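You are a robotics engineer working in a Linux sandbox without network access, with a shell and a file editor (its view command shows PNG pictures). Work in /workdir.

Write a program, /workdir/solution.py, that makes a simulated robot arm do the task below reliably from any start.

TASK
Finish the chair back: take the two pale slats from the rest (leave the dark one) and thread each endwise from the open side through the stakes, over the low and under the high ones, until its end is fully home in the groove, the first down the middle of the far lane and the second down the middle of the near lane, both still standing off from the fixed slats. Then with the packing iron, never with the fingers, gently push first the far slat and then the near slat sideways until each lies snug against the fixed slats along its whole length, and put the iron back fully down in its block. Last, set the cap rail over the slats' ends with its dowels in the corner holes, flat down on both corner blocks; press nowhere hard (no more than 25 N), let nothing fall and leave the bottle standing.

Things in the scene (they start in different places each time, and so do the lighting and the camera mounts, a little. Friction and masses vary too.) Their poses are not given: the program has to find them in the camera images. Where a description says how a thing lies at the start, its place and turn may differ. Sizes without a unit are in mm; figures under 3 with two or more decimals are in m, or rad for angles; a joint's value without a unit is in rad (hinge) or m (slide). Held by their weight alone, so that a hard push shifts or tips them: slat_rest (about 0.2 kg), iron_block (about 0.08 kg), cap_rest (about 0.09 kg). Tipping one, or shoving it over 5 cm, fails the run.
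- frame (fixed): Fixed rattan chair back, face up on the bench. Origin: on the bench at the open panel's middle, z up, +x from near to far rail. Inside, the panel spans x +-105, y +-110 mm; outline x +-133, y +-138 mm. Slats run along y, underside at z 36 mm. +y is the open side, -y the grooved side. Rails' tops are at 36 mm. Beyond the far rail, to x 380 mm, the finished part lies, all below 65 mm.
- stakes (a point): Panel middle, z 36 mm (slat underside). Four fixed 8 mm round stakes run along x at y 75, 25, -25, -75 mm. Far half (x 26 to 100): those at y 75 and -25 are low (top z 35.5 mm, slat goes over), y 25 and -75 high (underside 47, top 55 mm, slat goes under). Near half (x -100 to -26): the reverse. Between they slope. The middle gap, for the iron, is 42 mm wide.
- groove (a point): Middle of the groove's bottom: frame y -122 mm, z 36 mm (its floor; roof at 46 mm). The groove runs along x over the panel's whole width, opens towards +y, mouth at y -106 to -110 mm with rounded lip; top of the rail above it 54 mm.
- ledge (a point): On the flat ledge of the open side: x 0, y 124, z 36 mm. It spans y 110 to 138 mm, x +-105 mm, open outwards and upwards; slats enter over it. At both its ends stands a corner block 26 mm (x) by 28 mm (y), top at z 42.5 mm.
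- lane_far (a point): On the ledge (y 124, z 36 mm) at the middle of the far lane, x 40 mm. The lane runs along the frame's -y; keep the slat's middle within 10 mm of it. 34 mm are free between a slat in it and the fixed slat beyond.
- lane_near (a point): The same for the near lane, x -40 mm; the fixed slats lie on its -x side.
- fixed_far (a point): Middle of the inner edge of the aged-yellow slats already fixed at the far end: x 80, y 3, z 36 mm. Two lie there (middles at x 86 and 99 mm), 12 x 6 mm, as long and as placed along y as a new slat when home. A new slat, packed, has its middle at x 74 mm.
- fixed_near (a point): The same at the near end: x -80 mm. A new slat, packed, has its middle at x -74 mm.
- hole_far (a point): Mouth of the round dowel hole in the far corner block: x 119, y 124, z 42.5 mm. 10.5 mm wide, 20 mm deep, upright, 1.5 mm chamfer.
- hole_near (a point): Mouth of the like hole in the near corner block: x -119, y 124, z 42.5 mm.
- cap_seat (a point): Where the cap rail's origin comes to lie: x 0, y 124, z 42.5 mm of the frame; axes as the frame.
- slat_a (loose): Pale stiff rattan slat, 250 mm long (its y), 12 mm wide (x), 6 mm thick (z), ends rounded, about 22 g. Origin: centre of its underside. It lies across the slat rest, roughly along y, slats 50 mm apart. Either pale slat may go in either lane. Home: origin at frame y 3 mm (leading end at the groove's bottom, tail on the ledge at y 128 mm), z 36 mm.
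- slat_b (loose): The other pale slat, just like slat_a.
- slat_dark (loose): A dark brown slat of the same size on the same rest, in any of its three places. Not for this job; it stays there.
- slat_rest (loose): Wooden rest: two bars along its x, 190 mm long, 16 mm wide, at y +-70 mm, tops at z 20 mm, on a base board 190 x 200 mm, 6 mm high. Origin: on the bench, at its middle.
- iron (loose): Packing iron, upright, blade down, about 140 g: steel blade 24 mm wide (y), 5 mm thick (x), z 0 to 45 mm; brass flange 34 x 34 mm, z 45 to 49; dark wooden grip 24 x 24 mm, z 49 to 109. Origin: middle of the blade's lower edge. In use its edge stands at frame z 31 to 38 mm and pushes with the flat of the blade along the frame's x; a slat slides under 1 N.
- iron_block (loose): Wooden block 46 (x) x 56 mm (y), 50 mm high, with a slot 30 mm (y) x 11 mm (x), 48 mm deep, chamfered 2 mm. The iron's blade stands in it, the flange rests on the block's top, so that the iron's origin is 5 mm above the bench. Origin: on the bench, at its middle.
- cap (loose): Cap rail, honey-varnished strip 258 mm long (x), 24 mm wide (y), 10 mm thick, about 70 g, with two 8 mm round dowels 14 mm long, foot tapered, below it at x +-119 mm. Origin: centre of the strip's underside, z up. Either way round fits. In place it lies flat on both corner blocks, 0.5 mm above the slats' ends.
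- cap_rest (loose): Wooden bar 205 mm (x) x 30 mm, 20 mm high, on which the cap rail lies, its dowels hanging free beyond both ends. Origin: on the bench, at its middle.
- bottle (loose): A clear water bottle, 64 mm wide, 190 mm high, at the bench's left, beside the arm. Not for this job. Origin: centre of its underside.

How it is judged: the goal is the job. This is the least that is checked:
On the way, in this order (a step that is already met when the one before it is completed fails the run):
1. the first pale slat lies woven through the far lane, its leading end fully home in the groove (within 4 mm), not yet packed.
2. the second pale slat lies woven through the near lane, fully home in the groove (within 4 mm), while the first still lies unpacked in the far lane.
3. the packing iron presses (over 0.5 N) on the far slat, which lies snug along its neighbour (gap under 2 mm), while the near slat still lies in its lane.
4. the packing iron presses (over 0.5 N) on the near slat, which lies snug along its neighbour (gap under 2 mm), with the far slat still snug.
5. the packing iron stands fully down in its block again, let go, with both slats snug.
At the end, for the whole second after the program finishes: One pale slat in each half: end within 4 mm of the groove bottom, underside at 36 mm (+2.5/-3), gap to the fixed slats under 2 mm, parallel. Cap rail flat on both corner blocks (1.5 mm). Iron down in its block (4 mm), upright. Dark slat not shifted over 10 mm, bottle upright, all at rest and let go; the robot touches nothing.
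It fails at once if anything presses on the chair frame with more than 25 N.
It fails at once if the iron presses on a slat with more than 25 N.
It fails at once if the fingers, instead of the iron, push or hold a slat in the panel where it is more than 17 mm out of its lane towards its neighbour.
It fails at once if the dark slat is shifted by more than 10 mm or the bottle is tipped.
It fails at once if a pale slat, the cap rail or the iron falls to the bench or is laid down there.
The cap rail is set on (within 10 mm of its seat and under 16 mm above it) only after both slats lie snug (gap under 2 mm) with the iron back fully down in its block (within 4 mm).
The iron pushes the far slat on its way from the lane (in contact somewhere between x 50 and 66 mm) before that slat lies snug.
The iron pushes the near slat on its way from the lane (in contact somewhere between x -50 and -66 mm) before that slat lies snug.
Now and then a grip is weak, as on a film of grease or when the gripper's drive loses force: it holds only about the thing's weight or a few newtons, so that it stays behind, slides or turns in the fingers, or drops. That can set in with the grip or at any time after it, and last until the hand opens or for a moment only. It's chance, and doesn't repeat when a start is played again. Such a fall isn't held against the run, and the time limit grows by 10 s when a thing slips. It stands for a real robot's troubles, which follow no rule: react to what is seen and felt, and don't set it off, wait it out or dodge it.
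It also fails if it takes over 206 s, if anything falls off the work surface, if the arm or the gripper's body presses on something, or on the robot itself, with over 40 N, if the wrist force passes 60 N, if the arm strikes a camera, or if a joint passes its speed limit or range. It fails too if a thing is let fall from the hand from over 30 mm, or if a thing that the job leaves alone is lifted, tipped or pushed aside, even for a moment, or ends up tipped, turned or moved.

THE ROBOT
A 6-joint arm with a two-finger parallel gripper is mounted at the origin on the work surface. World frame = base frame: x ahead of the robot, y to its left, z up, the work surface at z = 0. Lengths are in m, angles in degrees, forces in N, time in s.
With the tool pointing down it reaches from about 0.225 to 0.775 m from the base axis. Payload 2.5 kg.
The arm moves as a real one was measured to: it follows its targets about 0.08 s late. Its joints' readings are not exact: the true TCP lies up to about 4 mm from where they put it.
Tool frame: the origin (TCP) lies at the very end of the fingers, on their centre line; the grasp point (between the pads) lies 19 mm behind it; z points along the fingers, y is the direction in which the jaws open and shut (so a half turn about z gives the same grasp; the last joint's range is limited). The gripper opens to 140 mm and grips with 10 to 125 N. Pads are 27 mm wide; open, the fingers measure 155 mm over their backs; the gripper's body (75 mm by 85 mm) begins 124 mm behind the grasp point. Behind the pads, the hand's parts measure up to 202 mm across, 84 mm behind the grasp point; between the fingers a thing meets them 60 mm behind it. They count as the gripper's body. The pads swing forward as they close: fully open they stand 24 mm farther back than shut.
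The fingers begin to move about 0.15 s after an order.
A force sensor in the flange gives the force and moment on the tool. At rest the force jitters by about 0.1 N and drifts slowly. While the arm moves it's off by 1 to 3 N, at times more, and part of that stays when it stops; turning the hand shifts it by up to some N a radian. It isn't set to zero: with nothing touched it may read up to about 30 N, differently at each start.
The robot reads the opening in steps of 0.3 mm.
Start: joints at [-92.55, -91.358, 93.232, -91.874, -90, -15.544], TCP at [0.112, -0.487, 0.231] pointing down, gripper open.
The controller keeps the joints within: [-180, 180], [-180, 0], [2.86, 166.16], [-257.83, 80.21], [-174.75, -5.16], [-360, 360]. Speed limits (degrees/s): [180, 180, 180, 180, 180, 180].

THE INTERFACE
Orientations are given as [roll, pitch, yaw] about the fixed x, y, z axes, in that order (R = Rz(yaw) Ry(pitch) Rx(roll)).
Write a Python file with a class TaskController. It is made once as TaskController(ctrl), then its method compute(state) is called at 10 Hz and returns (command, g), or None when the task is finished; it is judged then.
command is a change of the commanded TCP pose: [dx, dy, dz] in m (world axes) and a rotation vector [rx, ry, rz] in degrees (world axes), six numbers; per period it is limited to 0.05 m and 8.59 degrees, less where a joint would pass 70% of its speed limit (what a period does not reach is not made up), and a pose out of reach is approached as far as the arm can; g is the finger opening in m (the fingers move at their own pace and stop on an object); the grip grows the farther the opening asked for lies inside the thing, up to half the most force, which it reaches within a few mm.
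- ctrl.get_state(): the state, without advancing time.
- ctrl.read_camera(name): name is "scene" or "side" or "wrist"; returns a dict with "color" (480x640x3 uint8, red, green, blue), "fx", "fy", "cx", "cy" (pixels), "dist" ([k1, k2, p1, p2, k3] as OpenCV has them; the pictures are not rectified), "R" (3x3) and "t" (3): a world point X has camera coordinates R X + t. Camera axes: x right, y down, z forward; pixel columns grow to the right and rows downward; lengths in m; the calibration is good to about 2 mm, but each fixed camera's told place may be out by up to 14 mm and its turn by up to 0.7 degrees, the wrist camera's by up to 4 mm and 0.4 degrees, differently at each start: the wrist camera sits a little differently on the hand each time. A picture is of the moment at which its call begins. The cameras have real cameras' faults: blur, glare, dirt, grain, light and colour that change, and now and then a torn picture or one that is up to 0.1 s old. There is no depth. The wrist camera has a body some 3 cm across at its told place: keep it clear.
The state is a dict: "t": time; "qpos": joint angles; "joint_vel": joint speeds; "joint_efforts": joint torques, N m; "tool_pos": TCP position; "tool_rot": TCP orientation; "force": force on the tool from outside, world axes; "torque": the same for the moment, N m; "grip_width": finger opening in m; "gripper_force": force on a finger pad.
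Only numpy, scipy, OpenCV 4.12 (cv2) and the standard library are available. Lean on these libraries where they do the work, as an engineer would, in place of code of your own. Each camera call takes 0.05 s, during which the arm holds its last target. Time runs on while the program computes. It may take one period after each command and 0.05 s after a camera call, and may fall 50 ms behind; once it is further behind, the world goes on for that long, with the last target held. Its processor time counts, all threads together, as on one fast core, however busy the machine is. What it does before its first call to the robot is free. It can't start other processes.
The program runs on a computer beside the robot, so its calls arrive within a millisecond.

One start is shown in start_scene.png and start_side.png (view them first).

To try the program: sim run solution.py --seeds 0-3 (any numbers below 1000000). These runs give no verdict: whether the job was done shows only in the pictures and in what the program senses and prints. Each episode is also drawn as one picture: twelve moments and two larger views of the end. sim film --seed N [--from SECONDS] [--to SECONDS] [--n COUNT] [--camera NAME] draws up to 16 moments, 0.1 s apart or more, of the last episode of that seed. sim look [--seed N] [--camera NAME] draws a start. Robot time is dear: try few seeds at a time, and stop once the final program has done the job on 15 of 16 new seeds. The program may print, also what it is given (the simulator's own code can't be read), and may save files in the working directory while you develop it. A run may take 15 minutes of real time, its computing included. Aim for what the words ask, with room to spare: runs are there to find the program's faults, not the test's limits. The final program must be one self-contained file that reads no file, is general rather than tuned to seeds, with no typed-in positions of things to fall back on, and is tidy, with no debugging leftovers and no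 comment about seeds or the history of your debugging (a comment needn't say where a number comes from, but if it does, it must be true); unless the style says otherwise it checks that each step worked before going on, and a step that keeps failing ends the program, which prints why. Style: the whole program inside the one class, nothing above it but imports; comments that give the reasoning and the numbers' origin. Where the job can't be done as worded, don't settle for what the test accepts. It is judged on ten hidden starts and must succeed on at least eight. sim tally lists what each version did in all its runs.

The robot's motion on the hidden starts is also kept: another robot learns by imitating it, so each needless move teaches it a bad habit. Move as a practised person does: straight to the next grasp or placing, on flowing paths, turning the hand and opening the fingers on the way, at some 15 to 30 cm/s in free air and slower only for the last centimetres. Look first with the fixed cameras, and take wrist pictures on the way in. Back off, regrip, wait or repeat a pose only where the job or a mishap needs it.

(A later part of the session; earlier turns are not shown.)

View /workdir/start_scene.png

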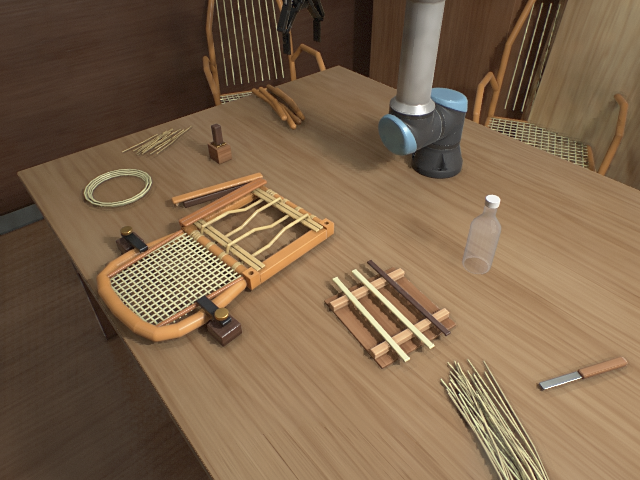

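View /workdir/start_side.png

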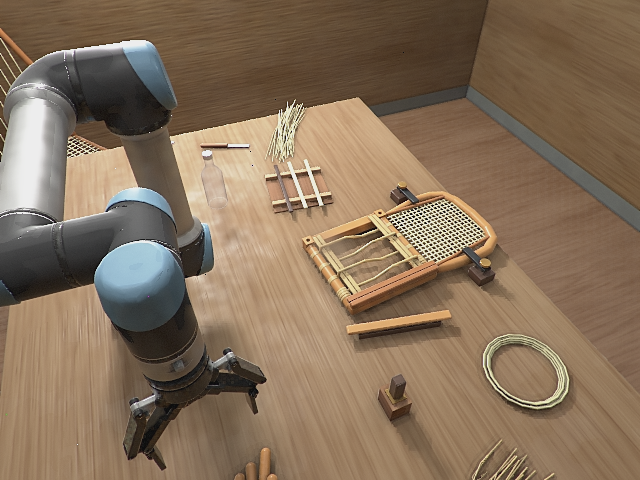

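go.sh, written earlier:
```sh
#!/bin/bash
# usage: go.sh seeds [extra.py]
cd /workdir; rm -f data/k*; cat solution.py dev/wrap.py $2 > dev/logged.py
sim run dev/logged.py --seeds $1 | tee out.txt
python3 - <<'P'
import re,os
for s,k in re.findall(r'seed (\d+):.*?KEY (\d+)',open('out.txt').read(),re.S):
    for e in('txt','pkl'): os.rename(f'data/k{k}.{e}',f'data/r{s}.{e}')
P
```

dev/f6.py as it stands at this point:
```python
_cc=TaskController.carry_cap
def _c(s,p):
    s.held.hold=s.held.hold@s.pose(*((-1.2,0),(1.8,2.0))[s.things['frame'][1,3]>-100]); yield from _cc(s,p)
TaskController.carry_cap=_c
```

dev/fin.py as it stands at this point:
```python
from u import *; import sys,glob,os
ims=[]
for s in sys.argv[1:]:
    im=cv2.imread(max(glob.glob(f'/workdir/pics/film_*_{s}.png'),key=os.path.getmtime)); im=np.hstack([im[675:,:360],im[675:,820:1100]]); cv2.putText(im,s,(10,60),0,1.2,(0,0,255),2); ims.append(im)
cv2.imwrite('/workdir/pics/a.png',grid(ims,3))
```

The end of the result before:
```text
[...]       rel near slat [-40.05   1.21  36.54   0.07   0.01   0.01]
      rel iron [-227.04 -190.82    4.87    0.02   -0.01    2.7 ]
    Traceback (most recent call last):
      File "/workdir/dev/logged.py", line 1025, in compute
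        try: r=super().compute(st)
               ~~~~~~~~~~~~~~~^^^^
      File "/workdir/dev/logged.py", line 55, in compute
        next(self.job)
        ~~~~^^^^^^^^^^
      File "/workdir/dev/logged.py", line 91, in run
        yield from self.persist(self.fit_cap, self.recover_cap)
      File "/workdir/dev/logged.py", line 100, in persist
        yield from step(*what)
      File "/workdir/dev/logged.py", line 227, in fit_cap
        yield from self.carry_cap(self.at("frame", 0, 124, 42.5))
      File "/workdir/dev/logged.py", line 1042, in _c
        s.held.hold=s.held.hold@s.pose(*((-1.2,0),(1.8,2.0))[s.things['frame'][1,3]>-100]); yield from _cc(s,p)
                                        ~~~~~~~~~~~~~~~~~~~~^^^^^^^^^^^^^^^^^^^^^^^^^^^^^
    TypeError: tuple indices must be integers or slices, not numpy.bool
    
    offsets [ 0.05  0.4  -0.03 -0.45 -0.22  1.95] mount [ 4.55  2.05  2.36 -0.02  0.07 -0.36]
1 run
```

```bash
cd /workdir/dev; sed -i "s/\[s.things\['frame'\]\[1,3\]>-100\]/[int(s.things['frame'][1,3]>-100)]/" f6.py
for s in 305 307; do ./go.sh $s dev/f6.py | grep -v -E "KEY|printed|drawn"; grep -E '  \. +(seat_cap)' ../data/r$s.txt | sed -E 's/ +/ /g'; done
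```

```text
seed 305: ran (48.4 s, 0.5 s of it while the program computed)
  peaks (forces smoothed over 0.04 s; joint_speed as a share of its limit): {'wrist_N': 10.39, 'joint_speed': 0.36}
      rel far slat [39.97  3.16 36.73  0.05  0.01  0.01]
      rel near slat [-40.03   3.1   36.75   0.04   0.     0.01]
      rel iron [ -37.76 -331.12    4.95    0.      0.     20.44]
      rel cap [  0.96 124.03  41.89   0.    -0.16  -0.  ]
    47.1 s: the chair back is finished
    offsets [ 0.03  0.39 -0.19 -0.34  0.02  1.84] mount [ 1.52  0.62  2.98  0.02  0.09 -0.18]
1 run
 44.00 . seat_cap:247 [ -1.8 121.8 60.3 -0. -0. 90. ] F [-20.9 -17.8 30.4] w 20.2 g 58.1
 44.10 . seat_cap:247 [ -1.8 121.9 59.5 -0. -0. 90. ] F [-20.9 -17.9 30.5] w 20.2 g 58.1
 44.20 . seat_cap:247 [ -1.8 121.9 58.7 -0. -0. 90. ] F [-20.7 -17.6 30.7] w 20.2 g 58.1
 44.30 . seat_cap:247 [ -1.8 122. 57.9 -0. -0. 90. ] F [-20.7 -17.7 30.5] w 20.2 g 58.1
 44.40 . seat_cap:248 [ -1.8 122. 57.1 -0. -0. 90. ] F [-20.1 -17.6 31.2] w 20.2 g 58.1
 44.50 . seat_cap:248 [ -1.6 122. 56.3 -0.1 -0. 90. ] F [-19.6 -17.5 32.6] w 20.2 g 58.2
 44.60 . seat_cap:248 [ -1.3 122. 55.5 -0.1 -0. 90. ] F [-18. -16.8 34.2] w 20.2 g 58.4
 44.70 . seat_cap:248 [ -1.1 122. 54.5 -0.1 -0. 90. ] F [-15.7 -16.7 31. ] w 20.2 g 58.1
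seed 307: ran (54.17 s, 0.57 s of it while the program computed)
  peaks (forces smoothed over 0.04 s; joint_speed as a share of its limit): {'wrist_N': 10.34, 'joint_speed': 0.32}
      rel far slat [39.97  3.23 36.67  0.05  0.01  0.01]
      rel near slat [-40.03   3.04  36.74   0.04   0.     0.  ]
    27.4 s: the grip on the iron gave way
      rel iron [-226.94 -191.59    2.04   -0.02   -0.      1.99]
      rel iron [-226.81 -191.37    4.87    0.     -0.01    1.37]
      rel cap [ -0.19 123.99  42.36  -0.01   0.02   0.  ]
    52.9 s: the chair back is finished
    offsets [ 0.04  0.47 -0.29 -0.31  0.02  1.91] mount [ 4.66  1.95  2.44  0.16 -0.02 -0.37]
1 run
 49.47 . seat_cap:247 [ 1.2 124. 60.3 -0. -0. 90. ] F [-17.5 -5.6 -6.8] w 20.2 g 57.6
 49.57 . seat_cap:247 [ 1.2 124. 59.5 -0. -0. 90. ] F [-17.6 -5.8 -7.1] w 20.2 g 57.6
 49.67 . seat_cap:247 [ 1.2 124. 58.7 -0. -0. 90. ] F [-17.8 -5.5 -7. ] w 20.2 g 57.6
 49.77 . seat_cap:247 [ 1.2 124. 57.9 -0. -0. 90. ] F [-17.6 -5.5 -7.1] w 20.2 g 57.6
 49.87 . seat_cap:248 [ 1.2 124. 57.1 -0. 0. 90. ] F [-19.4 -5.8 -4.7] w 20.2 g 57.8
 49.97 . seat_cap:256 [ 2.1 123.9 56.3 -0. 0. 90. ] F [-22.6 -5.5 0.1] w 20.2 g 58.2
 50.07 . seat_cap:256 [ 1.9 123.9 56. 0. 0. 90. ] F [-21.1 -5.6 -3.3] w 20.2 g 58.0
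 50.17 . seat_cap:247 [ 1.7 123.9 56.2 0. 0. 90. ] F [-19. -5.8 -6.8] w 20.2 g 57.6
 50.27 . seat_cap:247 [ 1.7 123.9 56.2 0. 0. 90. ] F [-18.3 -5.8 -7.2] w 20.2 g 57.6
 50.37 . seat_cap:247 [ 1.6 124. 56.2 -0. 0. 90. ] F [-17.7 -5.5 -6.8] w 20.2 g 57.6
 50.47 . seat_cap:247 [ 1.4 124. 55.9 -0. 0. 90. ] F [-17.9 -5.7 -6.9] w 20.2 g 57.6
 50.57 . seat_cap:248 [ 1.3 124. 55.4 -0. 0. 90. ] F [-18.4 -5.6 -6.1] w 20.2 g 57.7
 50.67 . seat_cap:248 [ 1.2 124. 54.5 -0. -0. 90. ] F [-18.9 -5.3 -6.5] w 20.2 g 57.6
 50.77 . seat_cap:248 [ 1.1 124. 53.4 -0. -0. 90. ] F [-19.2 -5.7 -6.6] w 20.2 g 57.6
```

```bash
cd /workdir; md5sum solution.py; sim run solution.py --seeds 400-407 | grep -v -E "printed|drawn" | sed 's/peaks.*limit)://'; cd dev; python3 fin.py 400 401 402 403 404 405 406 407
```

View /workdir/pics/a.png

```text
5b5eb41f4284e47fe6cb888662e5f6cb  solution.py
seed 400: ran (63.01 s, 1.06 s of it while the program computed)
   {'wrist_N': 5.56, 'joint_speed': 0.5}
    8.5 s: the grip on the far slat gave way
    61.7 s: the chair back is finished
seed 401: ran (46.97 s, 0.52 s of it while the program computed)
   {'wrist_N': 8.01, 'joint_speed': 0.44}
    45.7 s: the chair back is finished
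seed 402: ran (46.72 s, 0.42 s of it while the program computed)
   {'wrist_N': 7.49, 'joint_speed': 0.44}
    45.4 s: the chair back is finished
seed 403: ran (49.83 s, 0.53 s of it while the program computed)
   {'wrist_N': 7.03, 'joint_speed': 0.44}
    15.4 s: the grip on the near slat gave way
    48.5 s: the chair back is finished
seed 404: ran (49.54 s, 0.54 s of it while the program computed)
   {'wrist_N': 7.61, 'joint_speed': 0.44}
    48.2 s: the chair back is finished
seed 405: ran (50.28 s, 0.53 s of it while the program computed)
   {'wrist_N': 6.31, 'joint_speed': 0.36}
    49.0 s: the chair back is finished
seed 406: ran (47.03 s, 0.58 s of it while the program computed)
   {'wrist_N': 10.64, 'joint_speed': 0.32}
    45.7 s: the chair back is finished
seed 407: ran (52.81 s, 0.51 s of it while the program computed)
   {'wrist_N': 9.4, 'joint_speed': 0.33}
    27.2 s: the grip on the iron gave way
    51.5 s: the chair back is finished
8 run
```

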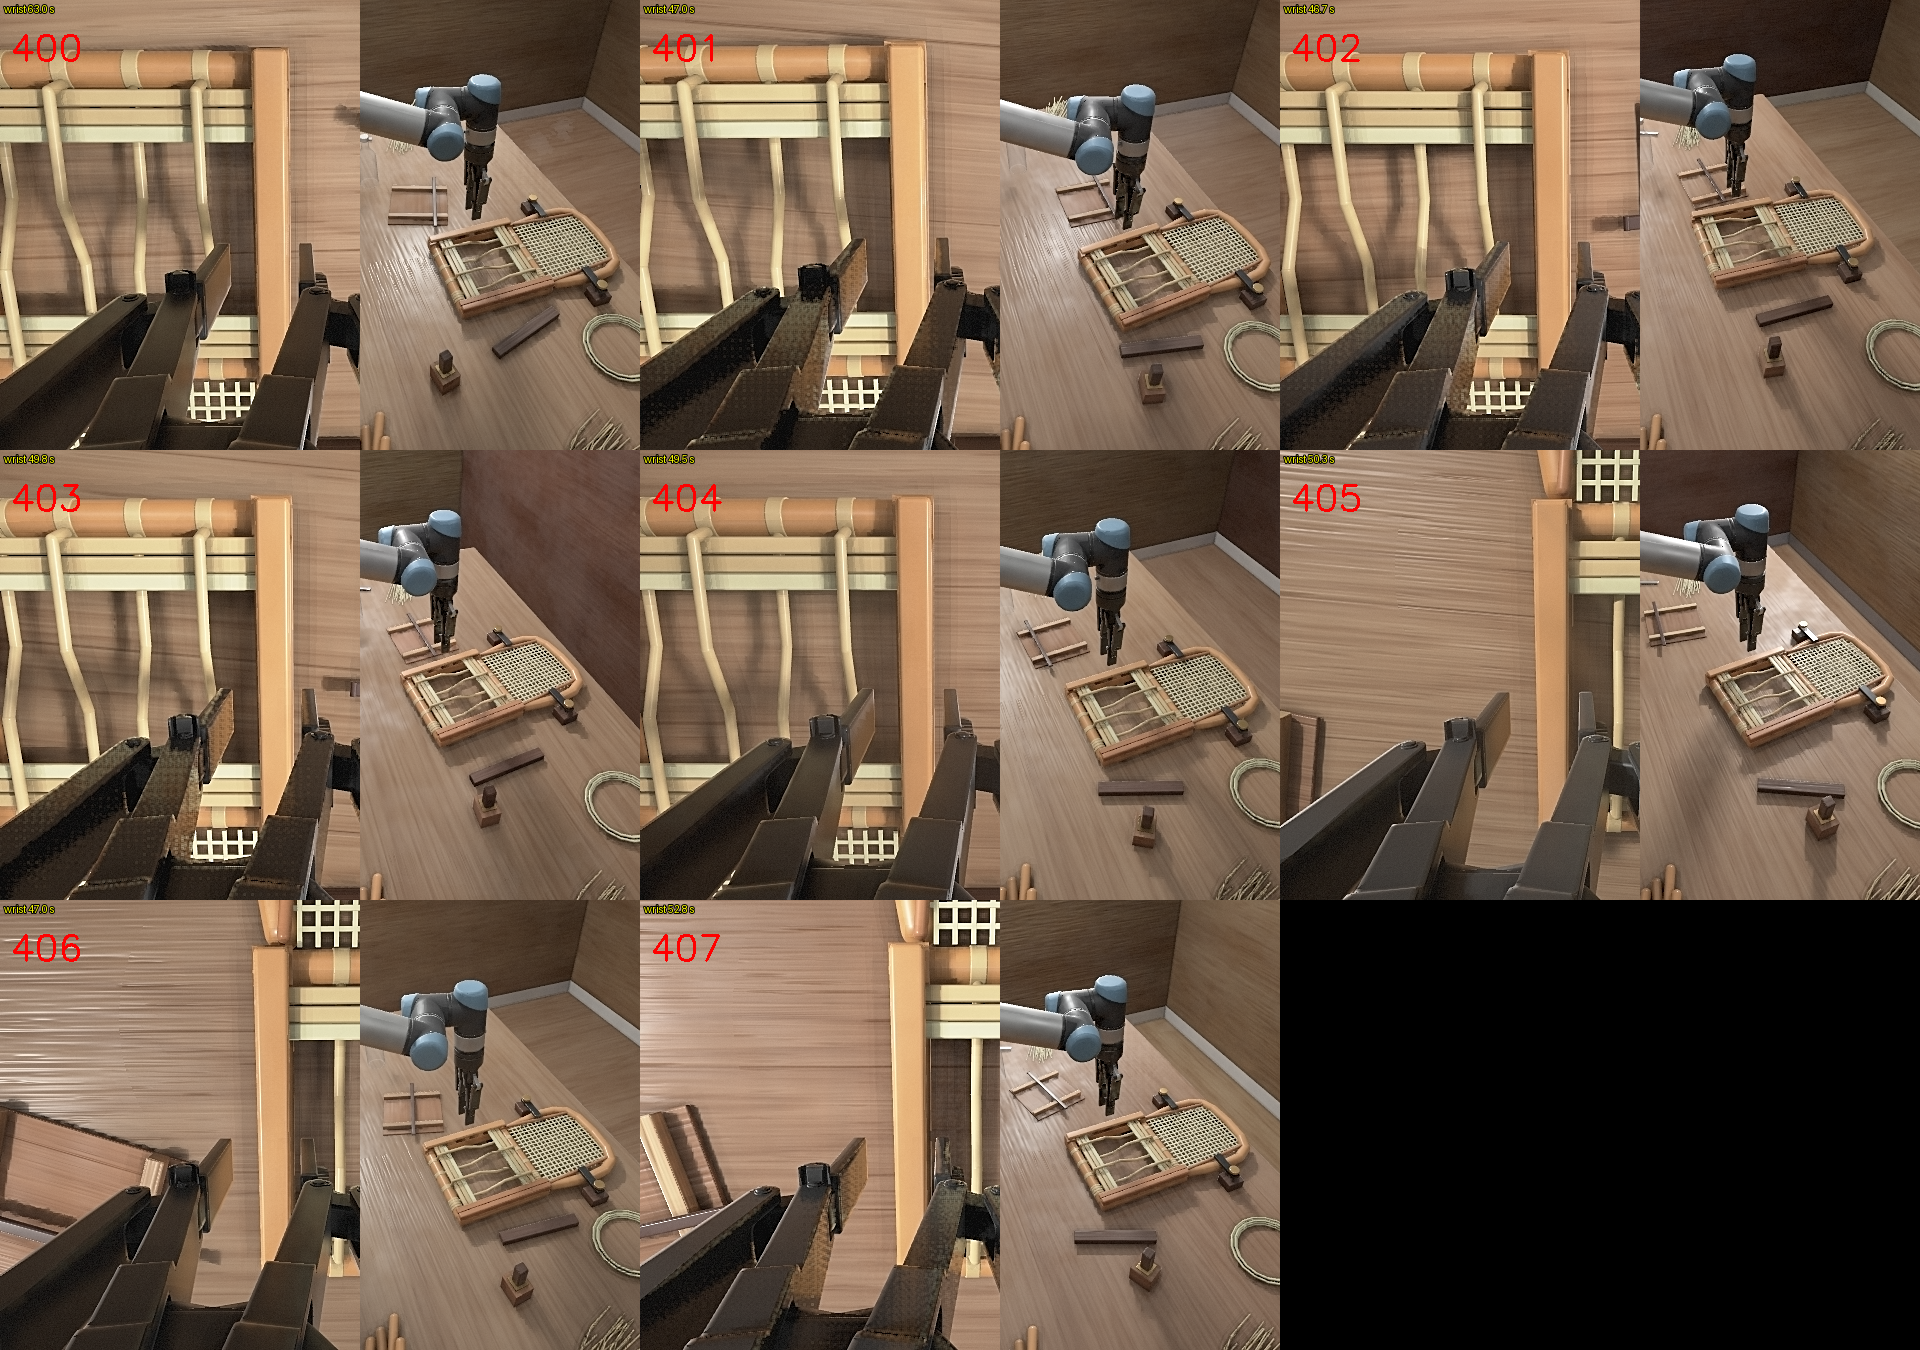

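```bash
cd /workdir; md5sum solution.py; sim run solution.py --seeds 408-415 | grep -v -E "printed|drawn" | sed 's/peaks.*limit)://'; cd dev; python3 fin.py 408 409 410 411 412 413 414 415
python3 - <<'P'
import cv2,glob,numpy as np
T=[]
for s in range(400,416):
    im=cv2.imread(sorted(glob.glob(f'/workdir/pics/film_*_{s}.png'))[-1])
    t=np.hstack([im[50:210,40:270],im[500:660,940:1170]]).copy(); cv2.putText(t,str(s),(4,150),0,.6,(0,0,255),2); T.append(t)
cv2.imwrite('/workdir/pics/b.png',np.vstack([np.hstack(T[i:i+4]) for i in range(0,16,4)]))
P
cd ..; sim tally | tail -12
```

View /workdir/pics/a.png

View /workdir/pics/b.png

```text
5b5eb41f4284e47fe6cb888662e5f6cb  solution.py
seed 408: ran (79.64 s, 1.74 s of it while the program computed)
   {'wrist_N': 7.9, 'joint_speed': 0.36}
    11.7 s: the grip on the far slat gave way
    46.2 s: the grip on the iron gave way
    78.3 s: the chair back is finished
seed 409: ran (66.03 s, 1.28 s of it while the program computed)
   {'wrist_N': 8.96, 'joint_speed': 0.35}
    11.1 s: the far slat caught on its way in
    64.7 s: the chair back is finished
seed 410: ran (67.58 s, 1.52 s of it while the program computed)
   {'wrist_N': 13.29, 'joint_speed': 0.3}
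    19.3 s: the grip on the near slat gave way
    41.4 s: the grip on the iron gave way
    66.3 s: the chair back is finished
seed 411: ran (47.96 s, 0.56 s of it while the program computed)
   {'wrist_N': 10.9, 'joint_speed': 0.39}
    46.7 s: the chair back is finished
seed 412: ran (65.04 s, 1.44 s of it while the program computed)
   {'wrist_N': 8.84, 'joint_speed': 0.35}
    8.3 s: the grip on the far slat gave way
    63.7 s: the chair back is finished
seed 413: ran (53.97 s, 3.67 s of it while the program computed)
   {'wrist_N': 3.33, 'joint_speed': 0.42}
    7.6 s: the far slat is not seen where it should be
    21.0 s: the far slat droops
    31.4 s: the far slat droops
    42.0 s: the far slat droops
    52.6 s: the far slat droops
    52.6 s: giving up: the far slat droops, at the fifth try
seed 414: ran (64.73 s, 1.27 s of it while the program computed)
   {'wrist_N': 7.08, 'joint_speed': 0.34}
    19.1 s: the grip on the near slat gave way
    63.4 s: the chair back is finished
seed 415: ran (52.84 s, 0.49 s of it while the program computed)
   {'wrist_N': 9.61, 'joint_speed': 0.33}
    6.8 s: the grip on the far slat gave way
    9.4 s: the grip on the far slat gave way
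    51.5 s: the chair back is finished
8 run
version 13, dev/logged.py: 2 runs, on seeds 36-37; peak wrist force 17 N, highest fall 4 mm, largest shift of a thing to be left alone 0 mm
version 14, solution.py: 8 runs, on seeds 100-107; peak wrist force 13 N, highest fall 1 mm, largest shift of a thing to be left alone 0 mm
version 15, dev/logged.py: 2 runs, on seeds 101-102; peak wrist force 23 N, highest fall 0 mm, largest shift of a thing to be left alone 0 mm
version 16, dev/logged.py: 2 runs, on seeds 37,102; peak wrist force 8 N, highest fall 0 mm, largest shift of a thing to be left alone 0 mm
version 17, solution.py: 8 runs, on seeds 200-207; peak wrist force 35 N, highest fall 0 mm, largest shift of a thing to be left alone 0 mm
version 18, dev/logged.py: 2 runs, on seeds 204-205; peak wrist force 56 N, highest fall 14 mm, largest shift of a thing to be left alone 0 mm
version 19, dev/logged.py: 2 runs, on seeds 204-205; peak wrist force 16 N, highest fall 20 mm, largest shift of a thing to be left alone 0 mm
version 20, solution.py: 8 runs, on seeds 300-307; peak wrist force 12 N, highest fall 3 mm, largest shift of a thing to be left alone 0 mm
version 21, dev/logged.py: 2 runs, on seeds 305,307; peak wrist force 10 N, highest fall 0 mm, largest shift of a thing to be left alone 0 mm
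version 22, dev/logged.py: 2 runs, on seeds 305,307; peak wrist force 7 N, highest fall 0 mm, largest shift of a thing to be left alone 0 mm
version 23, dev/logged.py: 2 runs, on seeds 305,307; peak wrist force 10 N, highest fall 0 mm, largest shift of a thing to be left alone 0 mm
version 24, solution.py as it stands: 16 runs, on seeds 400-415; peak wrist force 13 N, highest fall 0 mm, largest shift of a thing to be left alone 0 mm
```

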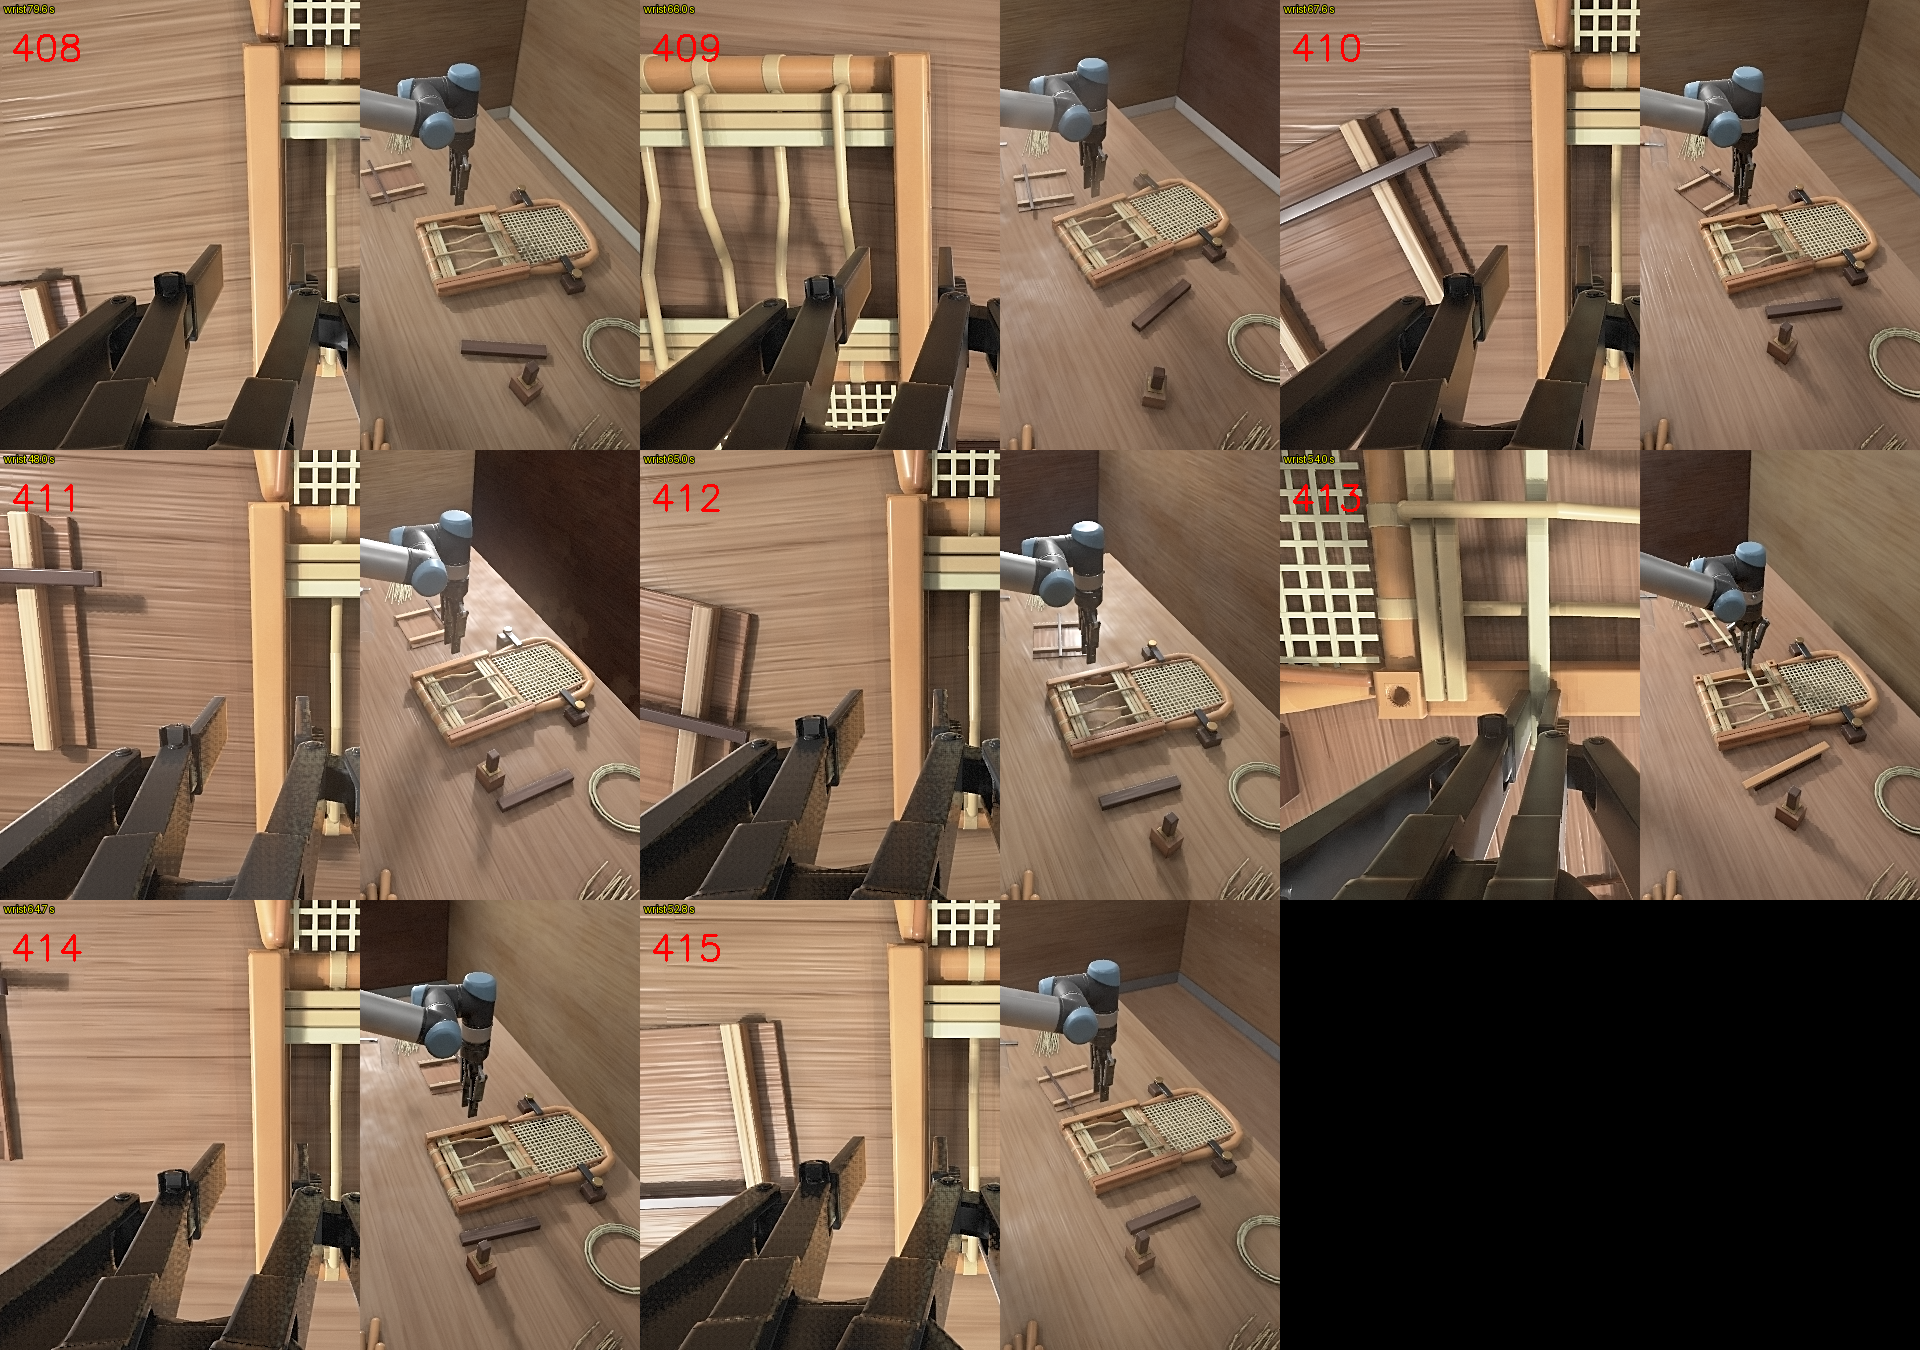

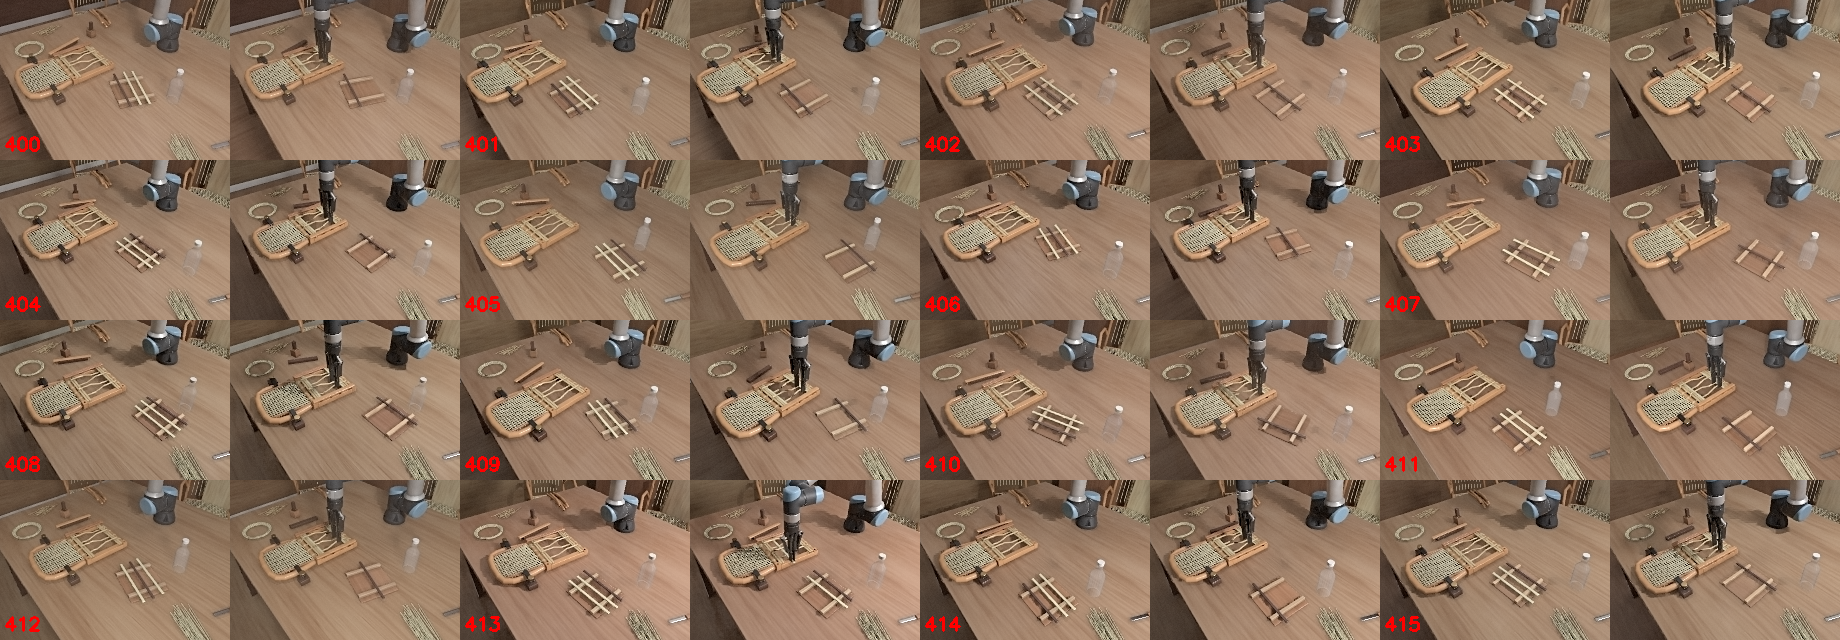

